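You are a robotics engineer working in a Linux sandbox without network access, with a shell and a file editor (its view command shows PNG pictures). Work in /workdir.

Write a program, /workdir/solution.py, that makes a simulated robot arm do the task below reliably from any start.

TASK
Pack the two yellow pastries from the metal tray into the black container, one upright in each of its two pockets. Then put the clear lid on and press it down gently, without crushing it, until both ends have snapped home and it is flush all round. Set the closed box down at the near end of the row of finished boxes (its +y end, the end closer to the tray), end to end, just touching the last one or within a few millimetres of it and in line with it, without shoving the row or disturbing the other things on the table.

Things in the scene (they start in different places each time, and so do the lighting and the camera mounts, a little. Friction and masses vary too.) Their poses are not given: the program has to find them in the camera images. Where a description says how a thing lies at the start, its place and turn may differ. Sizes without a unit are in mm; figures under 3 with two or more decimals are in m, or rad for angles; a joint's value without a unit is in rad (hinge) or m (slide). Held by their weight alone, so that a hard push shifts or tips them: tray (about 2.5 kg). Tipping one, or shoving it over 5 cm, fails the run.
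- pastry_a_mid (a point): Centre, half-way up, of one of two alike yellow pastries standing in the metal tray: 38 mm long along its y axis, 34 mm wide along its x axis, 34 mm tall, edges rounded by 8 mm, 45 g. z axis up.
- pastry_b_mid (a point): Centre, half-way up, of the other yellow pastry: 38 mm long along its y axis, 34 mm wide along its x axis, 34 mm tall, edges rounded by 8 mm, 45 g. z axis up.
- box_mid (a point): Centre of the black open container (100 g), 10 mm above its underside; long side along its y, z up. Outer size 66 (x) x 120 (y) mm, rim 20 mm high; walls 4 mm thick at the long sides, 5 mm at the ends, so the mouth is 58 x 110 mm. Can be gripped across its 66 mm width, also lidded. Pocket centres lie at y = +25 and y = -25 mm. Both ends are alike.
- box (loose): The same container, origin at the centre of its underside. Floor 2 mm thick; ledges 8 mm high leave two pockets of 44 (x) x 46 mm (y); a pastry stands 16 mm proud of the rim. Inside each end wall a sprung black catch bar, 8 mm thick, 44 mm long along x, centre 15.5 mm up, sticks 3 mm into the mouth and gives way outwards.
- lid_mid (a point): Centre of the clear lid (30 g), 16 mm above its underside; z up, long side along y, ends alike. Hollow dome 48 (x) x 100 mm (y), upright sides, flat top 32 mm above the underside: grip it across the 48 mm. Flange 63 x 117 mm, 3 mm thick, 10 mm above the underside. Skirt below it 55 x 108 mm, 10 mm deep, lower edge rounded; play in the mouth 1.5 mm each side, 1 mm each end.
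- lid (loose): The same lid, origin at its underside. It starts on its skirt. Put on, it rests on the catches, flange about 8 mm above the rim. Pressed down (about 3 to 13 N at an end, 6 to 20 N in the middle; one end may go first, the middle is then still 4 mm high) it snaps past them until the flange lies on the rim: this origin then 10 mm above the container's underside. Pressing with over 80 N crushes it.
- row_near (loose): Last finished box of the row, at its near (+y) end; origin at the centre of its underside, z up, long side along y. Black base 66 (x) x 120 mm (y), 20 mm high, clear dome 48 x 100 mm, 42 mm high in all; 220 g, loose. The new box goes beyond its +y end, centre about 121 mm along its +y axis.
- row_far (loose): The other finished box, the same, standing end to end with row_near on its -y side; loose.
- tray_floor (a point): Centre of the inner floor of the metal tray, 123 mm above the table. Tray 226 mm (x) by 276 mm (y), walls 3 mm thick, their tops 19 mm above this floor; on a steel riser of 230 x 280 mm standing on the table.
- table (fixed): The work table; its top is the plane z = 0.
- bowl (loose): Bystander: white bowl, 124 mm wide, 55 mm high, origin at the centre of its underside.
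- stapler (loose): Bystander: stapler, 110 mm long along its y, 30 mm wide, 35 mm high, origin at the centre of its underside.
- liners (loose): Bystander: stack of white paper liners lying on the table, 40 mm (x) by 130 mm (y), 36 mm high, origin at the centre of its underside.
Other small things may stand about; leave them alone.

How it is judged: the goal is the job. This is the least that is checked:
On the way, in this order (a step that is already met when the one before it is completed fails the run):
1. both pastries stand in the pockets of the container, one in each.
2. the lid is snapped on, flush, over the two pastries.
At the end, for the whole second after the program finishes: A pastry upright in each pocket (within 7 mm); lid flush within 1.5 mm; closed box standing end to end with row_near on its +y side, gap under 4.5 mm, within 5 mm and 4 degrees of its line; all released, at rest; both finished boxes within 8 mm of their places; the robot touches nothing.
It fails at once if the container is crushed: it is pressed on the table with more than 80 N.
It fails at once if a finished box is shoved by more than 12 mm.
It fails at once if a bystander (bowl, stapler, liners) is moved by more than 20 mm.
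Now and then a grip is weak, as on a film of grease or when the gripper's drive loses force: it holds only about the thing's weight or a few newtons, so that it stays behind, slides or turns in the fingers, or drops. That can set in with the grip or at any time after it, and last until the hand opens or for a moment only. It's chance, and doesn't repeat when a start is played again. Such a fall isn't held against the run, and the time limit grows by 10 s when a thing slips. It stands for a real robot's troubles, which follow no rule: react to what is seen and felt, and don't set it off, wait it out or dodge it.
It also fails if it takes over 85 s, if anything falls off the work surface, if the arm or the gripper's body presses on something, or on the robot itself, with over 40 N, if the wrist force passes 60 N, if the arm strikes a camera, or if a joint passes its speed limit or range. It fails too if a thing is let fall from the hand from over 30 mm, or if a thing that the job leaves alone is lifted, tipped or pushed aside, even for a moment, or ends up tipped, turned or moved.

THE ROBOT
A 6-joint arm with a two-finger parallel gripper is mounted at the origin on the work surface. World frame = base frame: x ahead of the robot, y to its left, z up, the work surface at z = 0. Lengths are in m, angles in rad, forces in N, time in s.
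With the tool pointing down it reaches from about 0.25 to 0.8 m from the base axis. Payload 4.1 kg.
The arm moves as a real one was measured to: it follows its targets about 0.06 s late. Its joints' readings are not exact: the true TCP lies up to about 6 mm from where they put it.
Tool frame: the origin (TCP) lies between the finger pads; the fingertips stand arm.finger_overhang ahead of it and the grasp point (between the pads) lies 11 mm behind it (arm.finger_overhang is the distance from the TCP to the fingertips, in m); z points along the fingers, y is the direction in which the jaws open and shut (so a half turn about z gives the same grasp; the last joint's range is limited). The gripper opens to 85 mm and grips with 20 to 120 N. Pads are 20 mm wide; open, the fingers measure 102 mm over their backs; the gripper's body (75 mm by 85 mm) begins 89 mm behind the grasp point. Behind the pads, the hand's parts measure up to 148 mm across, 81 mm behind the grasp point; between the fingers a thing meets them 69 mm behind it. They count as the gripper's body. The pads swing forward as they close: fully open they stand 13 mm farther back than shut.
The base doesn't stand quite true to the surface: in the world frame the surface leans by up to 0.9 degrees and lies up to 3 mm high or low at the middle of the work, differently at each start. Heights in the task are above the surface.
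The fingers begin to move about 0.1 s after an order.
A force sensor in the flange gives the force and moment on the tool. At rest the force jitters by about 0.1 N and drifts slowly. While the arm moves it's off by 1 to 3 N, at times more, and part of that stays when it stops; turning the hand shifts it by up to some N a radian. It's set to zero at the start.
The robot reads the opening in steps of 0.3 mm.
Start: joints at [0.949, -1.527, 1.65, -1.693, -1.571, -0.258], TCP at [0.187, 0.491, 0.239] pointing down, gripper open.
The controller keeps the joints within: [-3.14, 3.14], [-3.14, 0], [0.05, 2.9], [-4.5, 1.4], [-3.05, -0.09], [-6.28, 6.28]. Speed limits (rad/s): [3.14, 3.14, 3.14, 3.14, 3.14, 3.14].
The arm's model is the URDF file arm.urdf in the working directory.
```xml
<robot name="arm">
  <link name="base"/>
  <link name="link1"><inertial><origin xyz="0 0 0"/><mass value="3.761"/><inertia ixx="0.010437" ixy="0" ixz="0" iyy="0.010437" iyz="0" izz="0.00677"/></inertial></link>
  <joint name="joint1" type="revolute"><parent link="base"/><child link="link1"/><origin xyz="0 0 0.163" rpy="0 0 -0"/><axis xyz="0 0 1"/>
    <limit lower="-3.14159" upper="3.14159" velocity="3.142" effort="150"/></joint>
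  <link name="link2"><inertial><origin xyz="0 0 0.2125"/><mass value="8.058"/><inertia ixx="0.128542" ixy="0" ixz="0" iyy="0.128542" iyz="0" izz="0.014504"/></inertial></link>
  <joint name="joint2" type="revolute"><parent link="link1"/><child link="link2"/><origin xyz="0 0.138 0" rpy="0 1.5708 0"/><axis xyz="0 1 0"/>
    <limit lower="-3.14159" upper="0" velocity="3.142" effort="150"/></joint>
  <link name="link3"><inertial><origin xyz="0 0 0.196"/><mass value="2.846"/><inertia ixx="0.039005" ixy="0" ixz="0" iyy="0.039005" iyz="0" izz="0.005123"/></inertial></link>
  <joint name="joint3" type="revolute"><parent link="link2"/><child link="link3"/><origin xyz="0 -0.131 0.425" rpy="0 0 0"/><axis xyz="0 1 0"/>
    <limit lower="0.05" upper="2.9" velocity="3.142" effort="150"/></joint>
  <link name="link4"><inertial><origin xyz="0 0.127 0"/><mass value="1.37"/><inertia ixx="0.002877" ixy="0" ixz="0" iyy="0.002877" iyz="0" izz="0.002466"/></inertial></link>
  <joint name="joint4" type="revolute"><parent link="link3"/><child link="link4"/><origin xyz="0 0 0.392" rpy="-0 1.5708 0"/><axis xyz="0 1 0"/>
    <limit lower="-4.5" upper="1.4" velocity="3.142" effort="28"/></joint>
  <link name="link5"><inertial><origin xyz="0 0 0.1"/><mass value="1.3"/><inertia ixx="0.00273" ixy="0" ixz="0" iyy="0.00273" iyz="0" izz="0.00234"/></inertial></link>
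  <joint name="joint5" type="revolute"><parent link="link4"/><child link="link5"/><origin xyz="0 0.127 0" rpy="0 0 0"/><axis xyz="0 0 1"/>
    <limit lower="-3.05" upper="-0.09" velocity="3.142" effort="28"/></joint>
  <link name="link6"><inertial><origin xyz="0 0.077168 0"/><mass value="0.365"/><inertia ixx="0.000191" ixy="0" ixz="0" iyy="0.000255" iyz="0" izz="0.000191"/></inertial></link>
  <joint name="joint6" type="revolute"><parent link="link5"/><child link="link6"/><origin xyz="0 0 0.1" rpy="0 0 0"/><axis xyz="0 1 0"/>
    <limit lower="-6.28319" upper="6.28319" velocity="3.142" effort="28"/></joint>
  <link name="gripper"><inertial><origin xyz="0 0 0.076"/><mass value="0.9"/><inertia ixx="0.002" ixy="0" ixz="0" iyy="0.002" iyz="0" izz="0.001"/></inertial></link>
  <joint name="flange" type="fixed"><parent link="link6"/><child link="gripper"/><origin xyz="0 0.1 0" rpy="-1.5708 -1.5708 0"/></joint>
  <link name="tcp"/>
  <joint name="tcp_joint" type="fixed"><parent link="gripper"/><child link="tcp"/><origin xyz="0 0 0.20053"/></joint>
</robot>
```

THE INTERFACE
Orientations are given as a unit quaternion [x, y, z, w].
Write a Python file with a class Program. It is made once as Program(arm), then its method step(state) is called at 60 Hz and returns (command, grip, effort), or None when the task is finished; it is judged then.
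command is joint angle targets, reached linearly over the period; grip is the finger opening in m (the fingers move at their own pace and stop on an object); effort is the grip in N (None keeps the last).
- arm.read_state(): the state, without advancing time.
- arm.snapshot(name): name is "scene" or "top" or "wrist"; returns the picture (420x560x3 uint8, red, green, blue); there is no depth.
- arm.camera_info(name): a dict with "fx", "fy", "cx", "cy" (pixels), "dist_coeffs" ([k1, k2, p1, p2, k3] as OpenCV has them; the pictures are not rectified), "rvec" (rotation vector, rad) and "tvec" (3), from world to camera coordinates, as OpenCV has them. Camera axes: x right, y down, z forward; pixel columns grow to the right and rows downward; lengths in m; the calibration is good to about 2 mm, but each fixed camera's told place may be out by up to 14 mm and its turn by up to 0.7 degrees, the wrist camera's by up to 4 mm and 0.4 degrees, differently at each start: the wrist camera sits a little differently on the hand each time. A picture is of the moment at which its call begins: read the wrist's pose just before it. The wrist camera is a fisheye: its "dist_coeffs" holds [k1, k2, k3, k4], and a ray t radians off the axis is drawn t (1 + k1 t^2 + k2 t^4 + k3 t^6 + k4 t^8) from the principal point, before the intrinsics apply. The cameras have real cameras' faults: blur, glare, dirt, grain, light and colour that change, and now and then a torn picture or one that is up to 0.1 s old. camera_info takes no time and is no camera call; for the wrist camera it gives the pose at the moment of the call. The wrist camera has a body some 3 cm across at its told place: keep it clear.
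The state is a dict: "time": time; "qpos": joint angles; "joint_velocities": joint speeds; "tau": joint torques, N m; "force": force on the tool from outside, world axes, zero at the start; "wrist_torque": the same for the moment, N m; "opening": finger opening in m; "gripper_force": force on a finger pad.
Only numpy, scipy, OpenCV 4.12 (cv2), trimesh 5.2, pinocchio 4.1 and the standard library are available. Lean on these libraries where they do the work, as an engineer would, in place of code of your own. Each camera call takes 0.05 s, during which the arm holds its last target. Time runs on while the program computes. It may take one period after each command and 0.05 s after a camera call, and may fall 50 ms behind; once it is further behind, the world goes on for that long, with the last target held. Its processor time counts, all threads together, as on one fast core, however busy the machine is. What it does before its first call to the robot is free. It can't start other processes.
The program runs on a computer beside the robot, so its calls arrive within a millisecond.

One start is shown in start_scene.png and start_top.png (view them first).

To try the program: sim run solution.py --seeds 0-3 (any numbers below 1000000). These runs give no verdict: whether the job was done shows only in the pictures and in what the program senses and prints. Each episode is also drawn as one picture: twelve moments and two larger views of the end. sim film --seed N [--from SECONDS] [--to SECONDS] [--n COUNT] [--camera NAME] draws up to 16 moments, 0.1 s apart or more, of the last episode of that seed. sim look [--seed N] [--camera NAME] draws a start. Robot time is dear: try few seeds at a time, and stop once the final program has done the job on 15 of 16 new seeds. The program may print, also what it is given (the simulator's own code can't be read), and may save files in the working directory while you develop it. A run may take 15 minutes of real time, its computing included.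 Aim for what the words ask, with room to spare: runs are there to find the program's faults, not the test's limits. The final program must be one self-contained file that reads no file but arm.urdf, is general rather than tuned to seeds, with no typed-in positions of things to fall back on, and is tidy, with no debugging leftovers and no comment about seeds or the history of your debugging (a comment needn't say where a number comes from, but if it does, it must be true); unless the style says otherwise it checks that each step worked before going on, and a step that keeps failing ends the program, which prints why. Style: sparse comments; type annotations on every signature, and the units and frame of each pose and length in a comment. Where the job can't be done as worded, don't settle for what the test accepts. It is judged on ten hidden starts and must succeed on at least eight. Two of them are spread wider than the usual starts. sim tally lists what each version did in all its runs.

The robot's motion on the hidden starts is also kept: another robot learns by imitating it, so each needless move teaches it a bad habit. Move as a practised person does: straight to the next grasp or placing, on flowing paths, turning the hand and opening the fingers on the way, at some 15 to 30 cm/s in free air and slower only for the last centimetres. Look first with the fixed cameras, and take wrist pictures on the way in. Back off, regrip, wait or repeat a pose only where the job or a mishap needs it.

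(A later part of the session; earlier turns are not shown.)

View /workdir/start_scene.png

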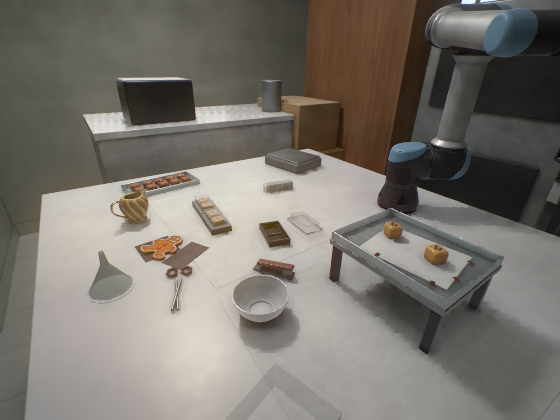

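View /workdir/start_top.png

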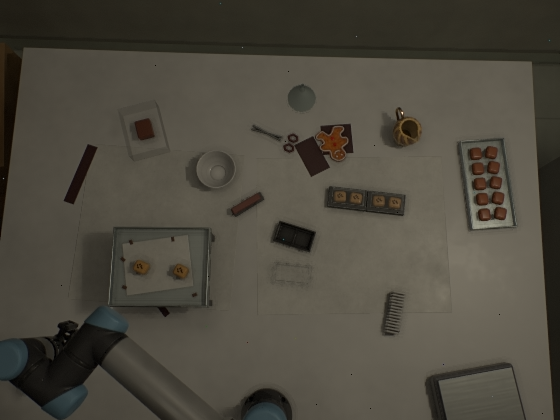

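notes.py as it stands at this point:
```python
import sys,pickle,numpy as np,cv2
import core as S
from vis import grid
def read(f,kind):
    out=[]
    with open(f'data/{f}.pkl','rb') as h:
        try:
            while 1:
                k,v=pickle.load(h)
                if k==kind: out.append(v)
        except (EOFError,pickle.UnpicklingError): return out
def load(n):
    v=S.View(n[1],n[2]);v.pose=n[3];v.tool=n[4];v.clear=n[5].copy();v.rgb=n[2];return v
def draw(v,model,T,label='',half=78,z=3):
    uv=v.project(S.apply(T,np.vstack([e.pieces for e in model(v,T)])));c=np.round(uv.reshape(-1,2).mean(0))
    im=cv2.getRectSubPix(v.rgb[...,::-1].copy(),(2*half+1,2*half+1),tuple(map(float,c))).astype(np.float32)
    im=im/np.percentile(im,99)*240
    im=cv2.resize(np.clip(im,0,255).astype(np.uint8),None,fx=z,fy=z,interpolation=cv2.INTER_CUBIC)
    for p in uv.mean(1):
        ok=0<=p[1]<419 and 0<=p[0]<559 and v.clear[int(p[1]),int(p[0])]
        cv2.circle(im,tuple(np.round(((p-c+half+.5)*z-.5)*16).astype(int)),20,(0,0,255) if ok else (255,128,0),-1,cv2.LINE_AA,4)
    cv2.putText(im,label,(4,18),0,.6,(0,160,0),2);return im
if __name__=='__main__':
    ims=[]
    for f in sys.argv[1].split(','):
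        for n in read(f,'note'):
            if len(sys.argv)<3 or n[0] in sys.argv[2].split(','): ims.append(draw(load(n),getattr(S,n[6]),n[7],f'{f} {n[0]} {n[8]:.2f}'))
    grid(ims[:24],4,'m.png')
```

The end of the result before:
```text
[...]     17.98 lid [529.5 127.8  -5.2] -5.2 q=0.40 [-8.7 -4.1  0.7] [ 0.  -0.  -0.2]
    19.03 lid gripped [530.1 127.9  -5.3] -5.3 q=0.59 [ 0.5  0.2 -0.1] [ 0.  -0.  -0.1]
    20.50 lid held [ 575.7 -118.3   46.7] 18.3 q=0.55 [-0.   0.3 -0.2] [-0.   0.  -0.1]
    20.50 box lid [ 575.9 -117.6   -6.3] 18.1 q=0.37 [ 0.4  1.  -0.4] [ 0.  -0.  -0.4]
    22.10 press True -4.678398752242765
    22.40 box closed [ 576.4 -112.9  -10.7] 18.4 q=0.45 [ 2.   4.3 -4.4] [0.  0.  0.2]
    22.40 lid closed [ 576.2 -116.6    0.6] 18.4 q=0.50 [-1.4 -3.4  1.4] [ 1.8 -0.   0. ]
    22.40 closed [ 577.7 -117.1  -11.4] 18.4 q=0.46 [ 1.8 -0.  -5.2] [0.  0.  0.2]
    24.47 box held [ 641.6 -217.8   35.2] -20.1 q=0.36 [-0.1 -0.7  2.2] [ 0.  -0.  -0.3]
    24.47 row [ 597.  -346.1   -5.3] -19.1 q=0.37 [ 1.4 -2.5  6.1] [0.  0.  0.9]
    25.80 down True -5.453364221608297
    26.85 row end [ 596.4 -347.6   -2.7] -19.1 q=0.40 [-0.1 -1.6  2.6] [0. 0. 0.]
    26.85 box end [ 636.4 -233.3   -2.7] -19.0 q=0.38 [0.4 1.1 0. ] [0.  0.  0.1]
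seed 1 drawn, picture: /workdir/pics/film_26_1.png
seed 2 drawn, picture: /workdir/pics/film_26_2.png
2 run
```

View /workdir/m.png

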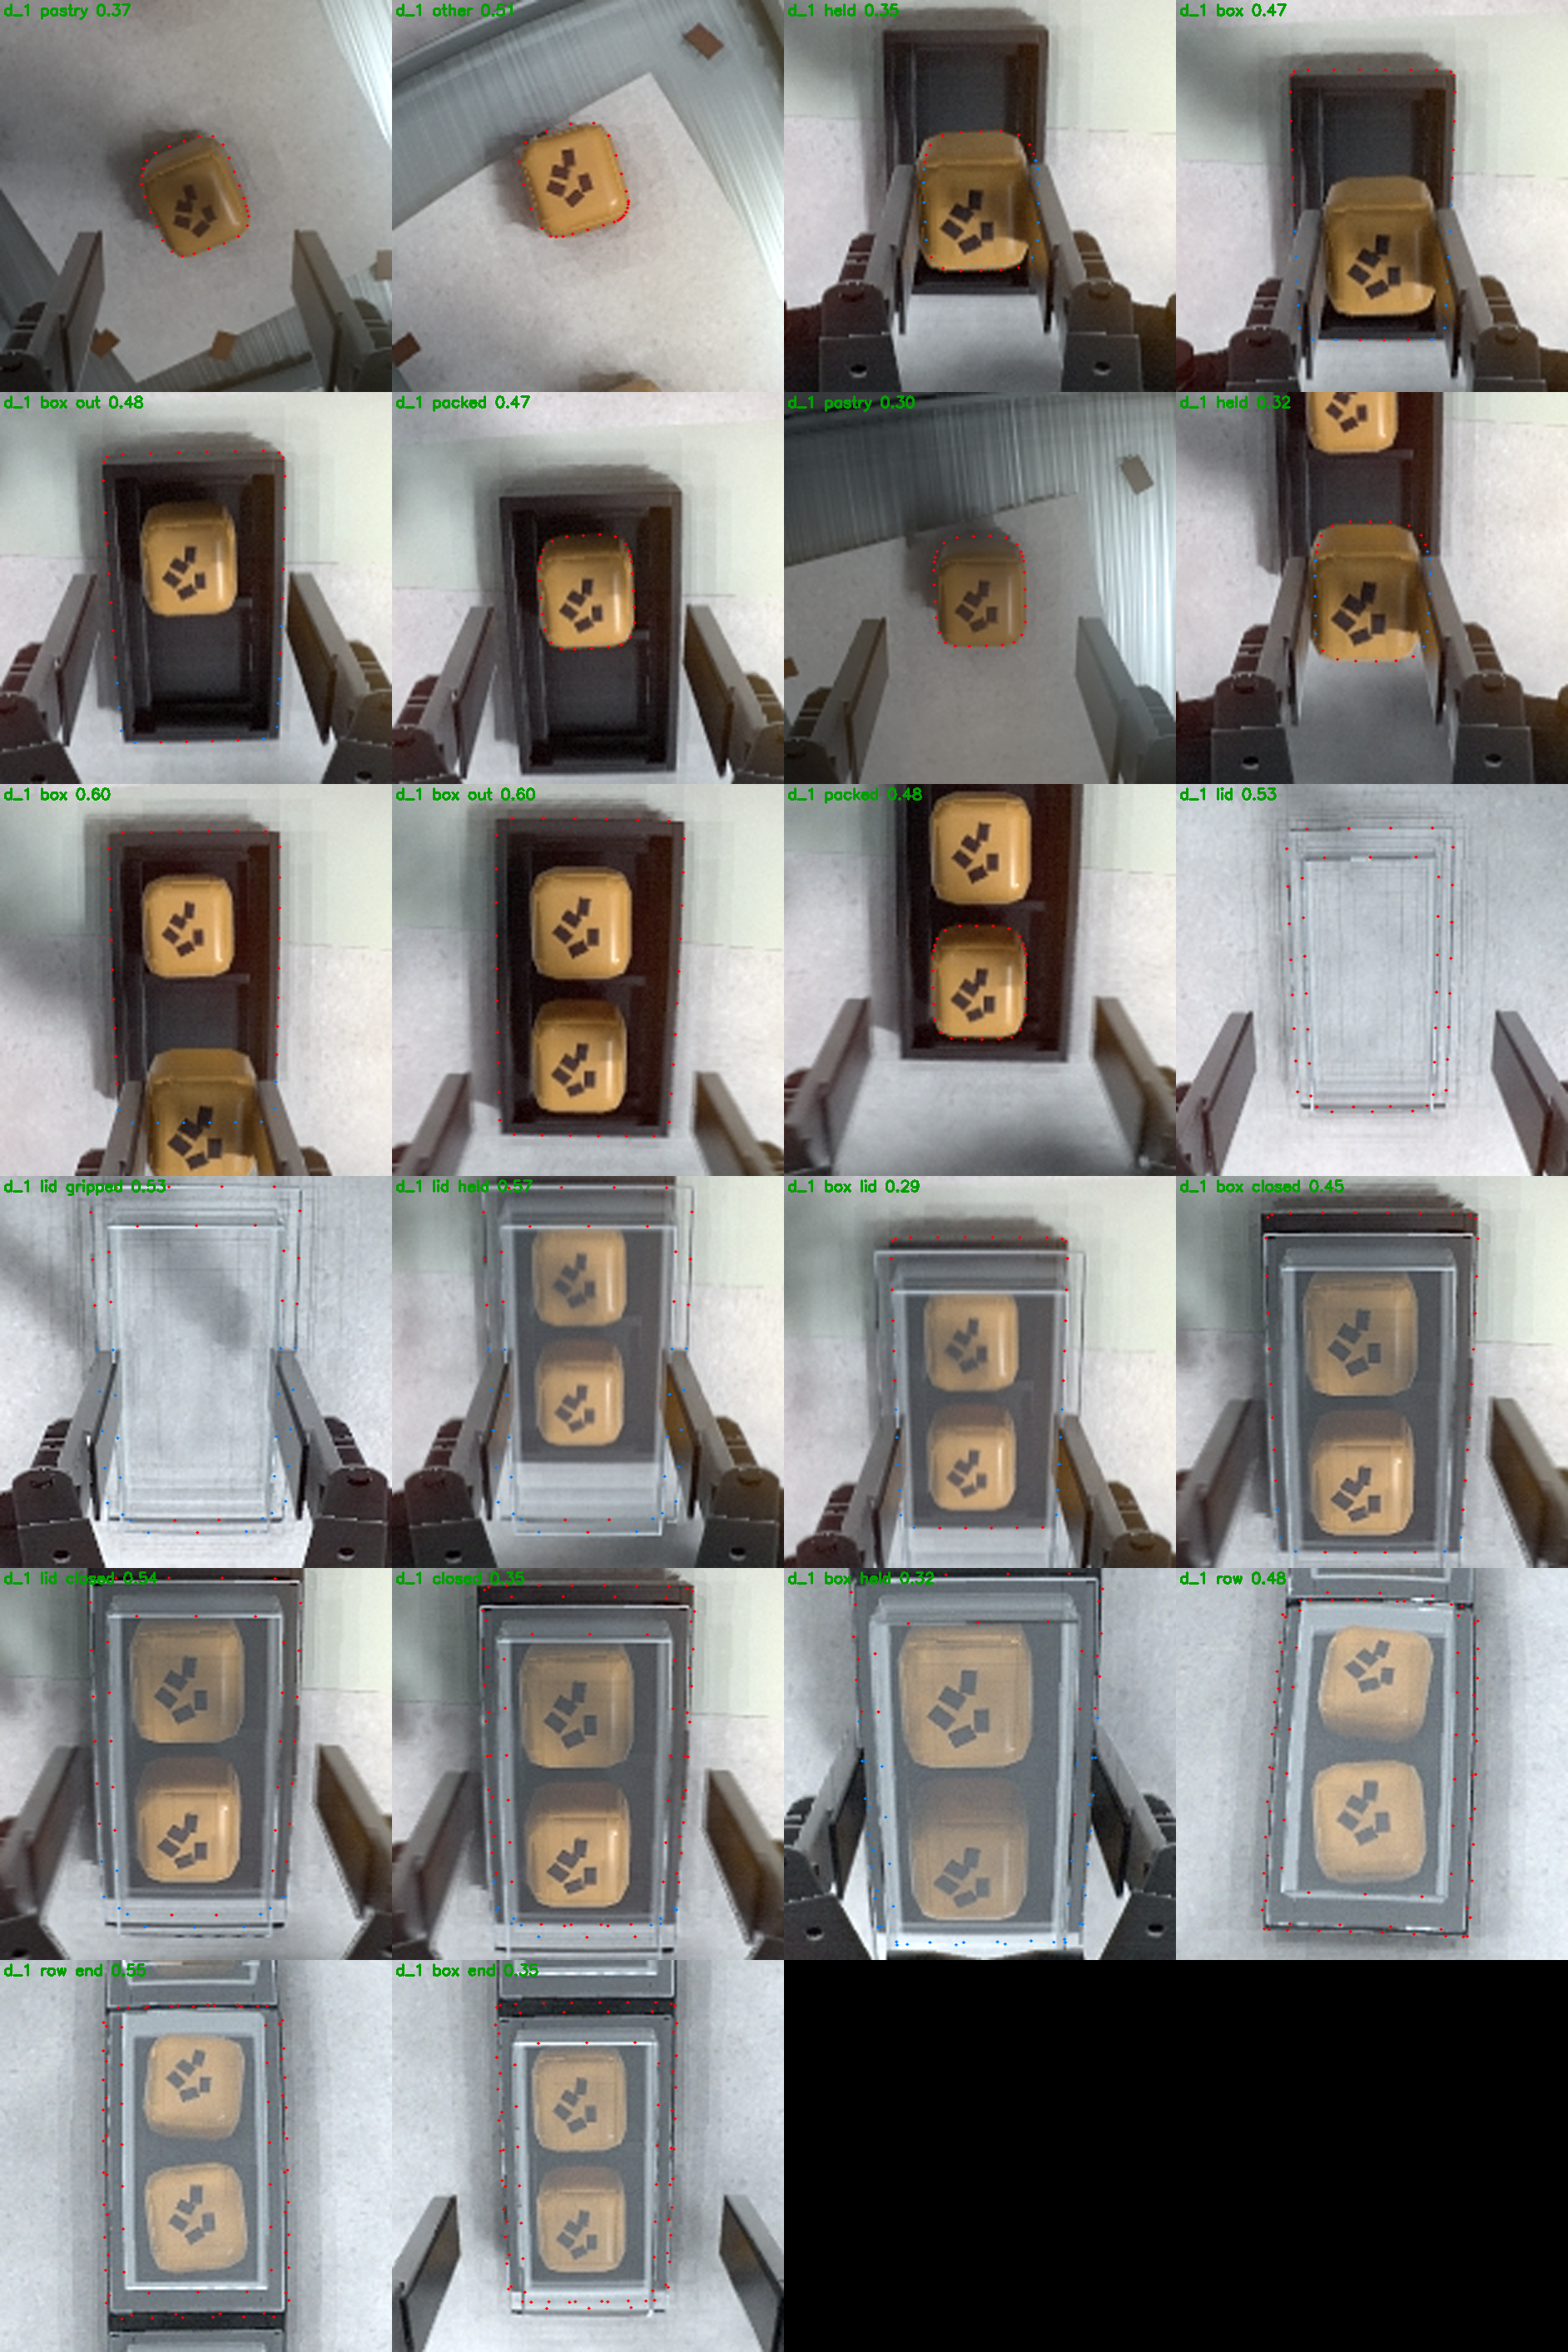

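```bash
cd /workdir; python3 notes.py d_2 "box,box out,box lid,box closed,lid closed,closed,box held,row,row end,box end"; cat > lg.py <<'E'
import sys,numpy as np,core as S
from notes import read
K=S.Kinematics();np.set_printoptions(precision=1,suppress=True,linewidth=200,floatmode='fixed')
L=read(sys.argv[1],'log');n=int(sys.argv[4]) if len(sys.argv)>4 else 3
for st,p,g,c in [l for l in L if float(sys.argv[2])<=l[0]['time']<=float(sys.argv[3])][::n]:
    print(f"{st['time']:.2f}",K.forward(st['qpos'])[:3,3]*1e3,f'{p[2]*1e3:.1f}',st['force'],st['wrist_torque']*10,f"g={g*1e3:.0f} o={st['opening']*1e3:.1f} gf={st['gripper_force']:.1f} cpu={c*1e3:.0f}")
E
python3 lg.py d_2 20.2 22.5 2; echo; python3 lg.py d_1 17.7 18 1;echo; python3 lg.py d_2 2.9 4.1; echo;  python3 lg.py d_2 6.5 7.4 2
```

View /workdir/m.png

```text
20.20 [565.2 -62.3  76.6] 76.4 [-3.6  2.1 -0.4] [ 0.1 -0.4 -0.3] g=0 o=45.5 gf=40.9 cpu=0
20.23 [566.9 -71.4  76.5] 76.3 [-2.3  2.2 -0.4] [ 0.0 -0.2 -0.2] g=0 o=45.5 gf=40.9 cpu=0
20.27 [568.6 -80.5  76.4] 76.1 [-3.7  1.4 -1.0] [-0.2 -0.5 -0.2] g=0 o=45.5 gf=40.9 cpu=0
20.30 [570.3 -89.4  76.3] 75.6 [-3.6 -0.1 -0.3] [-0.8 -0.5 -0.2] g=0 o=45.5 gf=40.9 cpu=0
20.33 [571.8 -97.7  76.1] 74.8 [-3.1 -1.4  0.0] [-1.6 -0.6 -0.1] g=0 o=45.5 gf=40.9 cpu=0
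20.37 [ 573.2 -105.0   75.6] 73.7 [-3.8 -1.1 -0.6] [-2.2 -0.8 -0.2] g=0 o=45.5 gf=40.9 cpu=0
20.40 [ 574.3 -110.8   74.9] 72.3 [-2.6 -1.2 -0.0] [-2.5 -0.8 -0.3] g=0 o=45.5 gf=40.9 cpu=0
20.43 [ 575.0 -114.9   73.8] 70.7 [-3.4 -1.1  0.3] [-2.5 -0.7 -0.2] g=0 o=45.5 gf=40.9 cpu=0
20.47 [ 575.5 -117.5   72.4] 68.9 [-3.4 -0.6  0.2] [-2.1 -0.7 -0.2] g=0 o=45.5 gf=40.9 cpu=0
20.50 [ 575.7 -118.8   70.9] 67.1 [-3.6  0.1 -0.0] [-1.4 -0.6 -0.2] g=0 o=45.5 gf=40.9 cpu=30
20.58 [ 575.6 -119.1   67.8] 65.3 [-3.8  0.5 -0.3] [ 0.2 -0.0 -0.2] g=0 o=45.5 gf=40.9 cpu=0
20.62 [ 575.8 -119.1   66.9] 63.4 [-3.4  0.7  0.5] [ 0.0 -0.5 -0.2] g=0 o=45.5 gf=40.9 cpu=0
20.65 [ 575.8 -119.1   65.5] 61.6 [-3.6  1.0  0.3] [ 0.1 -0.4 -0.2] g=0 o=45.5 gf=40.9 cpu=0
20.68 [ 575.8 -119.0   63.6] 59.8 [-3.3  0.7 -0.3] [ 0.2 -0.3 -0.1] g=0 o=45.5 gf=40.9 cpu=0
20.72 [ 575.8 -118.9   61.8] 57.9 [-3.5  0.5 -0.3] [ 0.2 -0.3 -0.1] g=0 o=45.5 gf=40.9 cpu=0
20.75 [ 575.8 -118.8   60.0] 56.1 [-3.8  0.7  0.1] [ 0.2 -0.3 -0.2] g=0 o=45.5 gf=40.9 cpu=0
20.78 [ 575.8 -118.8   58.1] 54.3 [-3.6  0.4 -0.5] [ 0.0 -0.3 -0.1] g=0 o=45.5 gf=40.9 cpu=0
20.82 [ 575.8 -118.7   56.3] 52.4 [-4.1  0.4  0.3] [ 0.1 -0.3 -0.1] g=0 o=45.5 gf=40.9 cpu=0
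20.85 [ 575.8 -118.6   54.4] 50.6 [-3.7 -0.1 -0.1] [ 0.2 -0.3 -0.1] g=0 o=45.5 gf=40.9 cpu=0
20.88 [ 575.8 -118.5   52.6] 48.8 [-3.8  0.2  0.2] [ 0.1 -0.3 -0.1] g=0 o=45.5 gf=40.9 cpu=0
20.92 [ 575.9 -118.4   50.8] 47.1 [-3.5  0.6  0.5] [ 0.1 -0.3 -0.3] g=0 o=45.5 gf=40.9 cpu=0
20.95 [ 575.9 -118.3   49.0] 45.5 [-3.5  0.1 -0.2] [ 0.2 -0.4 -0.3] g=0 o=45.5 gf=40.9 cpu=0
20.98 [ 575.9 -118.2   47.3] 44.1 [-3.2  0.2 -0.3] [ 0.3 -0.4 -0.2] g=0 o=45.5 gf=40.9 cpu=0
21.02 [ 575.9 -118.2   45.7] 43.0 [-3.0  1.3  0.2] [ 0.2 -0.3 -0.2] g=0 o=45.5 gf=40.9 cpu=0
21.05 [ 575.9 -118.1   44.3] 42.1 [-3.7  1.2 -0.2] [ 0.1 -0.3 -0.3] g=0 o=45.5 gf=40.9 cpu=0
21.08 [ 575.8 -118.1   43.0] 41.3 [-3.2  0.7 -0.4] [ 0.3 -0.3 -0.2] g=0 o=45.5 gf=40.9 cpu=0
21.12 [ 575.8 -118.1   42.1] 40.6 [-3.8  0.3  0.2] [ 0.1 -0.3 -0.1] g=0 o=45.5 gf=40.9 cpu=0
21.15 [ 575.8 -118.1   41.3] 40.0 [-4.0 -0.2 -0.1] [ 0.2 -0.2 -0.1] g=0 o=45.5 gf=40.9 cpu=0
21.18 [ 575.9 -118.1   40.6] 39.4 [-4.3  0.2  0.1] [ 0.1 -0.3 -0.1] g=0 o=45.5 gf=40.9 cpu=0
21.22 [ 575.9 -118.1   40.0] 38.8 [-4.1  0.7  0.2] [ 0.2 -0.4 -0.1] g=0 o=45.5 gf=40.9 cpu=0
21.25 [ 575.9 -118.1   39.4] 38.2 [-4.1  0.4 -0.1] [ 0.0 -0.4 -0.2] g=0 o=45.5 gf=40.9 cpu=0
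21.28 [ 575.9 -118.1   38.8] 37.6 [-4.0  0.6 -0.1] [ 0.2 -0.4 -0.2] g=0 o=45.5 gf=40.9 cpu=0
21.32 [ 575.9 -118.1   38.3] 37.0 [-3.7  0.6  0.0] [ 0.1 -0.4 -0.1] g=0 o=45.5 gf=40.9 cpu=0
21.35 [ 575.9 -118.1   37.7] 36.4 [-3.6  0.3 -0.0] [ 0.1 -0.3 -0.2] g=0 o=45.5 gf=40.9 cpu=0
21.38 [ 575.9 -118.1   37.1] 35.8 [-3.4  0.3 -0.4] [ 0.2 -0.3 -0.1] g=0 o=45.5 gf=40.9 cpu=0
21.42 [ 575.9 -118.1   36.5] 35.2 [-3.2  0.6 -0.3] [ 0.2 -0.3 -0.2] g=0 o=45.5 gf=40.9 cpu=0
21.45 [ 575.9 -118.1   35.9] 34.6 [-4.0  0.1  0.0] [ 0.2 -0.3 -0.1] g=0 o=45.5 gf=40.9 cpu=0
21.48 [ 575.9 -118.1   35.3] 34.0 [-3.8  0.0  0.4] [-0.2 -0.4 -0.1] g=0 o=45.5 gf=40.9 cpu=0
21.52 [ 576.0 -118.2   34.7] 33.4 [-3.5 -1.5  3.2] [-3.5 -0.5 -0.2] g=0 o=45.5 gf=41.2 cpu=0
21.55 [ 576.1 -118.3   34.3] 32.8 [-3.1 -1.5  3.8] [-3.5 -1.2 -0.2] g=0 o=45.5 gf=41.2 cpu=0
21.58 [ 576.2 -118.4   33.8] 32.2 [-3.5 -1.6  3.3] [-3.7 -1.5 -0.2] g=0 o=45.5 gf=41.2 cpu=0
21.62 [ 576.2 -118.4   33.2] 31.6 [-3.5 -0.8  4.5] [-2.3 -0.9 -0.0] g=0 o=45.5 gf=41.3 cpu=0
21.65 [ 576.2 -118.4   32.7] 31.0 [-3.7 -1.1  4.7] [-2.4 -1.1  0.1] g=0 o=45.5 gf=41.3 cpu=0
21.68 [ 576.2 -118.4   32.1] 30.4 [-3.6 -0.9  4.7] [-2.4 -1.3  0.1] g=0 o=45.5 gf=41.2 cpu=0
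21.72 [ 576.2 -118.4   31.5] 29.8 [-3.6 -1.2  4.2] [-2.5 -1.6  0.2] g=0 o=45.5 gf=41.2 cpu=0
21.75 [ 576.2 -118.4   30.9] 29.2 [-3.7 -0.8  2.9] [-2.6 -1.7  0.0] g=0 o=45.5 gf=41.1 cpu=0
21.78 [ 576.2 -118.3   30.2] 28.6 [-3.2 -1.0  2.1] [-2.4 -1.6  0.1] g=0 o=45.5 gf=41.1 cpu=1
21.82 [ 576.1 -118.3   29.6] 28.0 [-2.7 -0.8  1.3] [-2.1 -1.6  0.1] g=0 o=45.5 gf=41.0 cpu=0
21.85 [ 576.1 -118.3   28.9] 27.4 [-3.3 -1.3  0.5] [-1.9 -1.5  0.1] g=0 o=45.5 gf=41.0 cpu=0
21.88 [ 576.0 -118.2   28.2] 26.8 [-3.2 -1.6  0.4] [-1.6 -1.3  0.1] g=0 o=45.5 gf=40.9 cpu=0
21.92 [ 576.0 -118.2   27.6] 26.2 [-2.9 -0.9 -0.5] [-1.0 -1.1 -0.1] g=0 o=45.5 gf=41.0 cpu=0
21.95 [ 575.9 -118.2   26.9] 25.6 [-3.1 -0.7 -1.4] [-0.4 -0.7 -0.1] g=0 o=45.5 gf=41.1 cpu=0
21.98 [ 575.9 -118.1   26.3] 25.0 [-6.3  1.0 11.0] [ 5.6  4.5 -0.1] g=0 o=45.5 gf=42.2 cpu=0
22.02 [ 576.2 -118.2   26.1] 24.4 [-7.9  0.4 16.3] [5.8 9.3 0.3] g=0 o=45.5 gf=42.5 cpu=0
22.05 [ 576.5 -118.3   26.0] 23.8 [-9.4  1.1 22.0] [ 7.4 12.2  0.2] g=0 o=45.5 gf=43.0 cpu=0
22.08 [ 576.8 -118.5   25.8] 23.2 [-10.7   2.0  28.2] [ 9.0 15.4  0.1] g=0 o=45.5 gf=43.5 cpu=0
22.12 [ 577.1 -118.6   25.7] 23.2 [-12.5   2.9  35.4] [11.1 19.6 -0.0] g=79 o=45.5 gf=44.1 cpu=0
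22.15 [ 577.3 -118.7   25.7] 23.2 [-13.2   3.4  37.1] [11.7 21.3 -0.1] g=79 o=45.5 gf=44.2 cpu=0
22.18 [ 577.4 -118.7   25.7] 23.2 [-13.0   3.5  35.3] [11.1 20.7 -0.1] g=79 o=45.5 gf=44.1 cpu=0
22.22 [ 577.3 -118.7   25.7] 23.2 [-2.8 -0.7 12.3] [-1.1 -4.9 -0.1] g=79 o=47.1 gf=19.9 cpu=0
22.25 [ 576.7 -118.5   24.7] 23.2 [-4.0 -0.3 -0.2] [ 0.3 -0.3 -0.1] g=79 o=51.6 gf=0.0 cpu=0
22.28 [ 576.2 -118.2   23.9] 23.2 [-3.9  0.3  0.4] [ 0.3  0.2 -0.1] g=79 o=56.5 gf=0.0 cpu=0
22.32 [ 576.0 -118.2   23.5] 23.2 [-3.8  0.2  0.0] [ 0.3 -0.2 -0.2] g=79 o=61.6 gf=0.0 cpu=0
22.35 [ 575.9 -118.1   23.4] 23.2 [-3.7  0.1  0.3] [ 0.2 -0.2 -0.2] g=79 o=66.4 gf=0.0 cpu=0
22.38 [ 575.9 -118.1   23.3] 23.2 [-3.1  0.0  0.6] [ 0.1 -0.3 -0.1] g=79 o=71.6 gf=0.0 cpu=0
22.47 [ 575.9 -118.1   23.3] 23.2 [-3.5 -0.1 -0.0] [ 0.2 -0.3 -0.1] g=79 o=79.4 gf=0.0 cpu=4
22.50 [ 575.9 -118.1   23.2] 23.1 [-3.9 -0.3  0.2] [ 0.2 -0.3 -0.0] g=79 o=79.4 gf=0.0 cpu=4

17.70 [486.8 103.7  80.4] 79.6 [-7.5  9.5 -0.8] [ 1.7  0.5 -1.6] g=0 o=45.5 gf=40.9 cpu=0
17.72 [486.2 107.9  80.3] 79.2 [-7.0  9.4 -0.2] [ 2.0  0.6 -1.5] g=0 o=45.5 gf=40.9 cpu=0
17.73 [485.7 111.8  80.1] 78.8 [-7.5  9.1  0.0] [ 2.3  0.6 -1.6] g=0 o=45.5 gf=40.9 cpu=0
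17.75 [485.3 115.4  79.9] 78.2 [-8.1  9.3  0.6] [ 2.7  0.6 -1.6] g=0 o=45.5 gf=40.9 cpu=0
17.77 [484.9 118.7  79.7] 77.6 [-8.7  9.0  0.4] [ 3.0  0.7 -1.6] g=0 o=45.5 gf=40.9 cpu=0
17.78 [484.5 121.6  79.3] 76.9 [-7.6  9.6  0.2] [ 3.1  0.8 -1.5] g=0 o=45.5 gf=40.9 cpu=0
17.80 [484.2 124.1  78.9] 76.1 [-8.5  9.0  0.5] [ 3.1  0.8 -1.7] g=0 o=45.5 gf=40.9 cpu=0
17.82 [483.9 126.2  78.3] 75.3 [-7.9  9.2 -0.7] [ 3.2  0.7 -1.5] g=0 o=45.5 gf=40.9 cpu=0
17.83 [483.7 127.8  77.7] 74.4 [-7.8  9.7  0.4] [ 3.0  0.8 -1.5] g=0 o=45.5 gf=40.9 cpu=0
17.85 [483.5 129.1  77.0] 73.5 [-7.2  9.0  0.1] [ 2.8  0.6 -1.5] g=0 o=45.5 gf=40.9 cpu=0
17.87 [483.4 130.0  76.3] 72.6 [-7.2  8.6  0.4] [ 2.5  0.6 -1.5] g=0 o=45.5 gf=40.9 cpu=0
17.88 [483.3 130.7  75.5] 71.7 [-7.3  8.5  0.5] [ 2.1  0.6 -1.6] g=0 o=45.5 gf=40.9 cpu=0
17.90 [483.3 131.1  74.7] 70.8 [-7.6  8.3  0.1] [ 1.6  0.6 -1.6] g=0 o=45.5 gf=40.9 cpu=0
17.92 [483.2 131.3  73.8] 69.9 [-7.5  8.1 -0.1] [ 1.4  0.6 -1.8] g=0 o=45.5 gf=40.9 cpu=33
17.98 [483.0 131.4  71.0] 69.0 [-8.6  7.6 -1.3] [ 0.6  0.9 -1.6] g=0 o=45.5 gf=40.9 cpu=0
18.00 [483.0 131.4  70.7] 68.1 [-8.3  7.6  0.6] [ 0.4  0.8 -1.7] g=0 o=45.5 gf=40.9 cpu=0

2.90 [360.8 423.7 143.2] 143.3 [-3.9  1.3 -0.1] [-0.0 -0.3 -0.0] g=58 o=58.1 gf=0.0 cpu=0
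2.95 [360.8 423.7 143.2] 143.3 [-3.8  1.0  0.3] [ 0.0 -0.3 -0.1] g=0 o=58.1 gf=0.0 cpu=0
3.00 [360.8 423.8 143.3] 143.3 [-3.5  1.3  0.2] [-0.1 -0.3  0.0] g=0 o=58.1 gf=0.0 cpu=0
3.05 [360.8 423.8 143.3] 143.3 [-3.6  1.3  0.1] [-0.0 -0.3  0.0] g=0 o=54.3 gf=0.0 cpu=0
3.10 [360.8 423.8 143.3] 143.3 [-3.8  1.3 -0.3] [ 0.0 -0.3  0.0] g=0 o=47.1 gf=0.0 cpu=0
3.15 [360.8 423.8 143.3] 143.3 [-3.3  1.3 -0.1] [-0.0 -0.3 -0.0] g=0 o=39.5 gf=0.0 cpu=0
3.20 [361.0 423.9 143.6] 143.3 [-4.1  0.7  5.0] [-0.8  0.9  0.0] g=0 o=33.4 gf=29.2 cpu=0
3.25 [361.0 423.9 143.7] 143.3 [-3.8  0.8  4.6] [-0.4  0.5  0.0] g=0 o=33.4 gf=29.0 cpu=0
3.30 [361.0 423.9 143.7] 143.3 [-3.8  1.0  4.4] [-0.5  0.8  0.1] g=0 o=33.4 gf=29.0 cpu=0
3.35 [361.0 423.9 143.7] 144.2 [-3.3  1.1  3.2] [ 0.6 -0.8  0.0] g=0 o=33.4 gf=28.9 cpu=0
3.40 [360.8 423.8 144.0] 147.5 [-3.5  1.2 -1.6] [ 0.0 -0.3 -0.1] g=0 o=33.4 gf=28.6 cpu=0
3.45 [360.6 423.6 145.9] 154.5 [-4.0  1.6 -2.5] [-0.1 -0.3 -0.1] g=0 o=33.4 gf=28.6 cpu=0
3.50 [360.5 423.5 151.1] 164.9 [-3.6  0.8 -2.8] [ 0.0 -0.2  0.2] g=0 o=33.4 gf=28.6 cpu=0
3.55 [360.6 423.3 160.0] 176.1 [-3.3  1.9 -2.1] [ 0.4 -0.0 -0.0] g=0 o=33.4 gf=28.6 cpu=0
3.60 [361.1 422.5 171.1] 184.6 [-4.3  2.2 -0.1] [1.5 0.4 0.0] g=0 o=33.4 gf=28.7 cpu=0
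3.65 [362.7 419.5 181.1] 188.9 [-4.4  2.3  0.6] [2.3 0.6 0.0] g=0 o=33.4 gf=28.7 cpu=0
3.70 [365.4 413.2 187.5] 189.9 [-4.6  2.8  1.8] [ 2.4  0.7 -0.1] g=0 o=33.4 gf=28.7 cpu=0
3.75 [369.2 403.4 190.0] 189.5 [-5.0  3.0  1.6] [ 1.8  0.3 -0.1] g=0 o=33.4 gf=28.7 cpu=0
3.80 [373.9 391.4 190.0] 189.1 [-3.9  2.9  0.9] [ 0.6  0.1 -0.1] g=0 o=33.4 gf=28.7 cpu=1
3.85 [378.9 378.3 189.4] 189.0 [-4.1  1.5  0.8] [ 0.1 -0.2 -0.1] g=0 o=33.4 gf=28.6 cpu=0
3.90 [384.0 365.2 189.0] 189.0 [-4.1  1.9  0.0] [-0.1 -0.3 -0.1] g=0 o=33.4 gf=28.6 cpu=0
3.95 [389.2 352.2 189.0] 189.0 [-3.2  1.7 -0.1] [-0.0 -0.3 -0.1] g=0 o=33.4 gf=28.7 cpu=0
4.00 [394.4 339.1 189.0] 189.0 [-2.9  2.4 -0.7] [-0.0 -0.3 -0.2] g=0 o=33.4 gf=28.7 cpu=0
4.05 [399.6 326.1 189.0] 189.0 [-2.2  0.5 -1.4] [-0.1 -0.4 -0.0] g=0 o=33.4 gf=28.7 cpu=0
4.10 [404.7 313.1 189.0] 189.0 [-3.5  0.7 -1.0] [-0.0 -0.4 -0.1] g=0 o=33.4 gf=28.7 cpu=0

6.50 [ 583.2 -141.0   50.4] 43.2 [-3.9 -0.4 -0.4] [ 0.1 -0.3 -0.1] g=0 o=31.7 gf=37.6 cpu=1
6.53 [ 583.1 -141.0   46.8] 40.1 [-2.0 -0.2 -0.2] [ 0.1 -0.2 -0.2] g=0 o=31.7 gf=37.6 cpu=0
6.57 [ 582.9 -141.0   43.5] 37.2 [-3.2  0.5 -1.0] [ 0.1 -0.3 -0.2] g=0 o=31.7 gf=37.6 cpu=0
6.60 [ 582.9 -141.0   40.3] 34.4 [-4.4 -0.5 -0.8] [ 0.1 -0.3 -0.2] g=0 o=31.7 gf=37.6 cpu=0
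6.63 [ 582.9 -141.0   37.4] 31.8 [-4.3 -0.2 -0.3] [ 0.2 -0.2 -0.1] g=0 o=31.7 gf=37.6 cpu=0
6.67 [ 582.9 -141.0   34.6] 29.4 [-4.1 -0.3 -1.0] [ 0.2 -0.3 -0.1] g=0 o=31.7 gf=37.6 cpu=0
6.70 [ 582.9 -141.0   32.0] 27.3 [-3.0  0.2 -1.1] [ 0.2 -0.3 -0.1] g=0 o=31.7 gf=37.6 cpu=0
6.73 [ 582.8 -141.0   29.6] 25.6 [-2.8  0.3 -1.0] [ 0.2 -0.3 -0.1] g=0 o=31.7 gf=37.6 cpu=0
6.77 [ 582.8 -141.0   27.5] 24.3 [-2.6  0.4 -1.0] [ 0.2 -0.3 -0.2] g=0 o=31.7 gf=37.6 cpu=0
6.80 [ 582.9 -141.0   25.8] 23.4 [-2.7  0.3 -1.0] [ 0.2 -0.3  0.0] g=0 o=31.7 gf=37.6 cpu=0
6.83 [ 582.8 -141.0   24.4] 22.6 [-3.5  0.2 -0.2] [ 0.1 -0.2 -0.1] g=0 o=31.7 gf=37.6 cpu=0
6.87 [ 582.8 -141.0   23.3] 22.0 [-3.5  0.4  0.0] [ 0.1 -0.3 -0.2] g=0 o=31.7 gf=37.6 cpu=0
6.90 [ 582.8 -141.0   22.5] 21.4 [-3.8  0.4 -0.3] [ 0.2 -0.3 -0.1] g=0 o=31.7 gf=37.6 cpu=0
6.93 [ 582.8 -141.0   21.9] 20.8 [-3.7  0.3  0.0] [ 0.1 -0.4 -0.2] g=0 o=31.7 gf=37.6 cpu=0
6.97 [ 582.9 -141.0   21.3] 20.2 [-3.7  0.3 -0.1] [ 0.1 -0.2 -0.1] g=0 o=31.7 gf=37.6 cpu=0
7.00 [ 582.9 -141.0   20.8] 19.6 [-3.6  0.2 -0.0] [ 0.2 -0.2 -0.1] g=0 o=31.7 gf=37.6 cpu=0
7.03 [ 582.9 -141.0   20.2] 19.0 [-4.0  0.4 -0.0] [ 0.1 -0.3 -0.2] g=0 o=31.7 gf=37.6 cpu=0
7.07 [ 583.0 -141.1   19.7] 19.0 [-6.0  0.3 11.6] [3.0 4.7 0.0] g=40 o=31.7 gf=38.7 cpu=0
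7.10 [ 583.3 -141.2   19.7] 19.0 [-6.0  0.5 12.2] [3.2 4.5 0.0] g=40 o=31.7 gf=38.8 cpu=0
7.13 [ 583.4 -141.3   19.7] 19.0 [-5.8  0.5 11.1] [ 3.1  4.5 -0.1] g=40 o=31.7 gf=38.7 cpu=0
7.17 [ 583.4 -141.2   19.7] 19.0 [-3.5  0.0  1.4] [ 0.2 -1.4 -0.2] g=40 o=33.1 gf=16.2 cpu=0
7.20 [ 583.1 -141.1   19.4] 19.0 [-4.6  0.2  0.4] [ 0.2 -0.0 -0.3] g=40 o=37.7 gf=0.0 cpu=0
7.23 [ 583.0 -141.0   19.2] 19.1 [-4.5 -0.0  0.4] [ 0.1 -0.3 -0.2] g=40 o=40.1 gf=0.0 cpu=0
7.27 [ 582.9 -141.0   19.1] 19.4 [-4.5  0.3  0.4] [ 0.1 -0.4 -0.2] g=40 o=40.3 gf=0.0 cpu=0
7.30 [ 582.9 -141.0   19.1] 20.2 [-4.4  0.3  0.1] [ 0.2 -0.3 -0.2] g=40 o=40.3 gf=0.0 cpu=0
7.33 [ 582.9 -141.0   19.4] 21.6 [-4.4  0.6 -0.7] [ 0.1 -0.5 -0.3] g=40 o=40.3 gf=0.0 cpu=0
7.37 [ 582.8 -141.0   20.1] 23.8 [-4.2  0.9 -0.5] [ 0.1 -0.3 -0.2] g=40 o=40.3 gf=0.0 cpu=0
7.40 [ 582.8 -141.0   21.5] 26.7 [-4.0  0.6 -0.9] [ 0.1 -0.4 -0.2] g=40 o=40.3 gf=0.0 cpu=0
```

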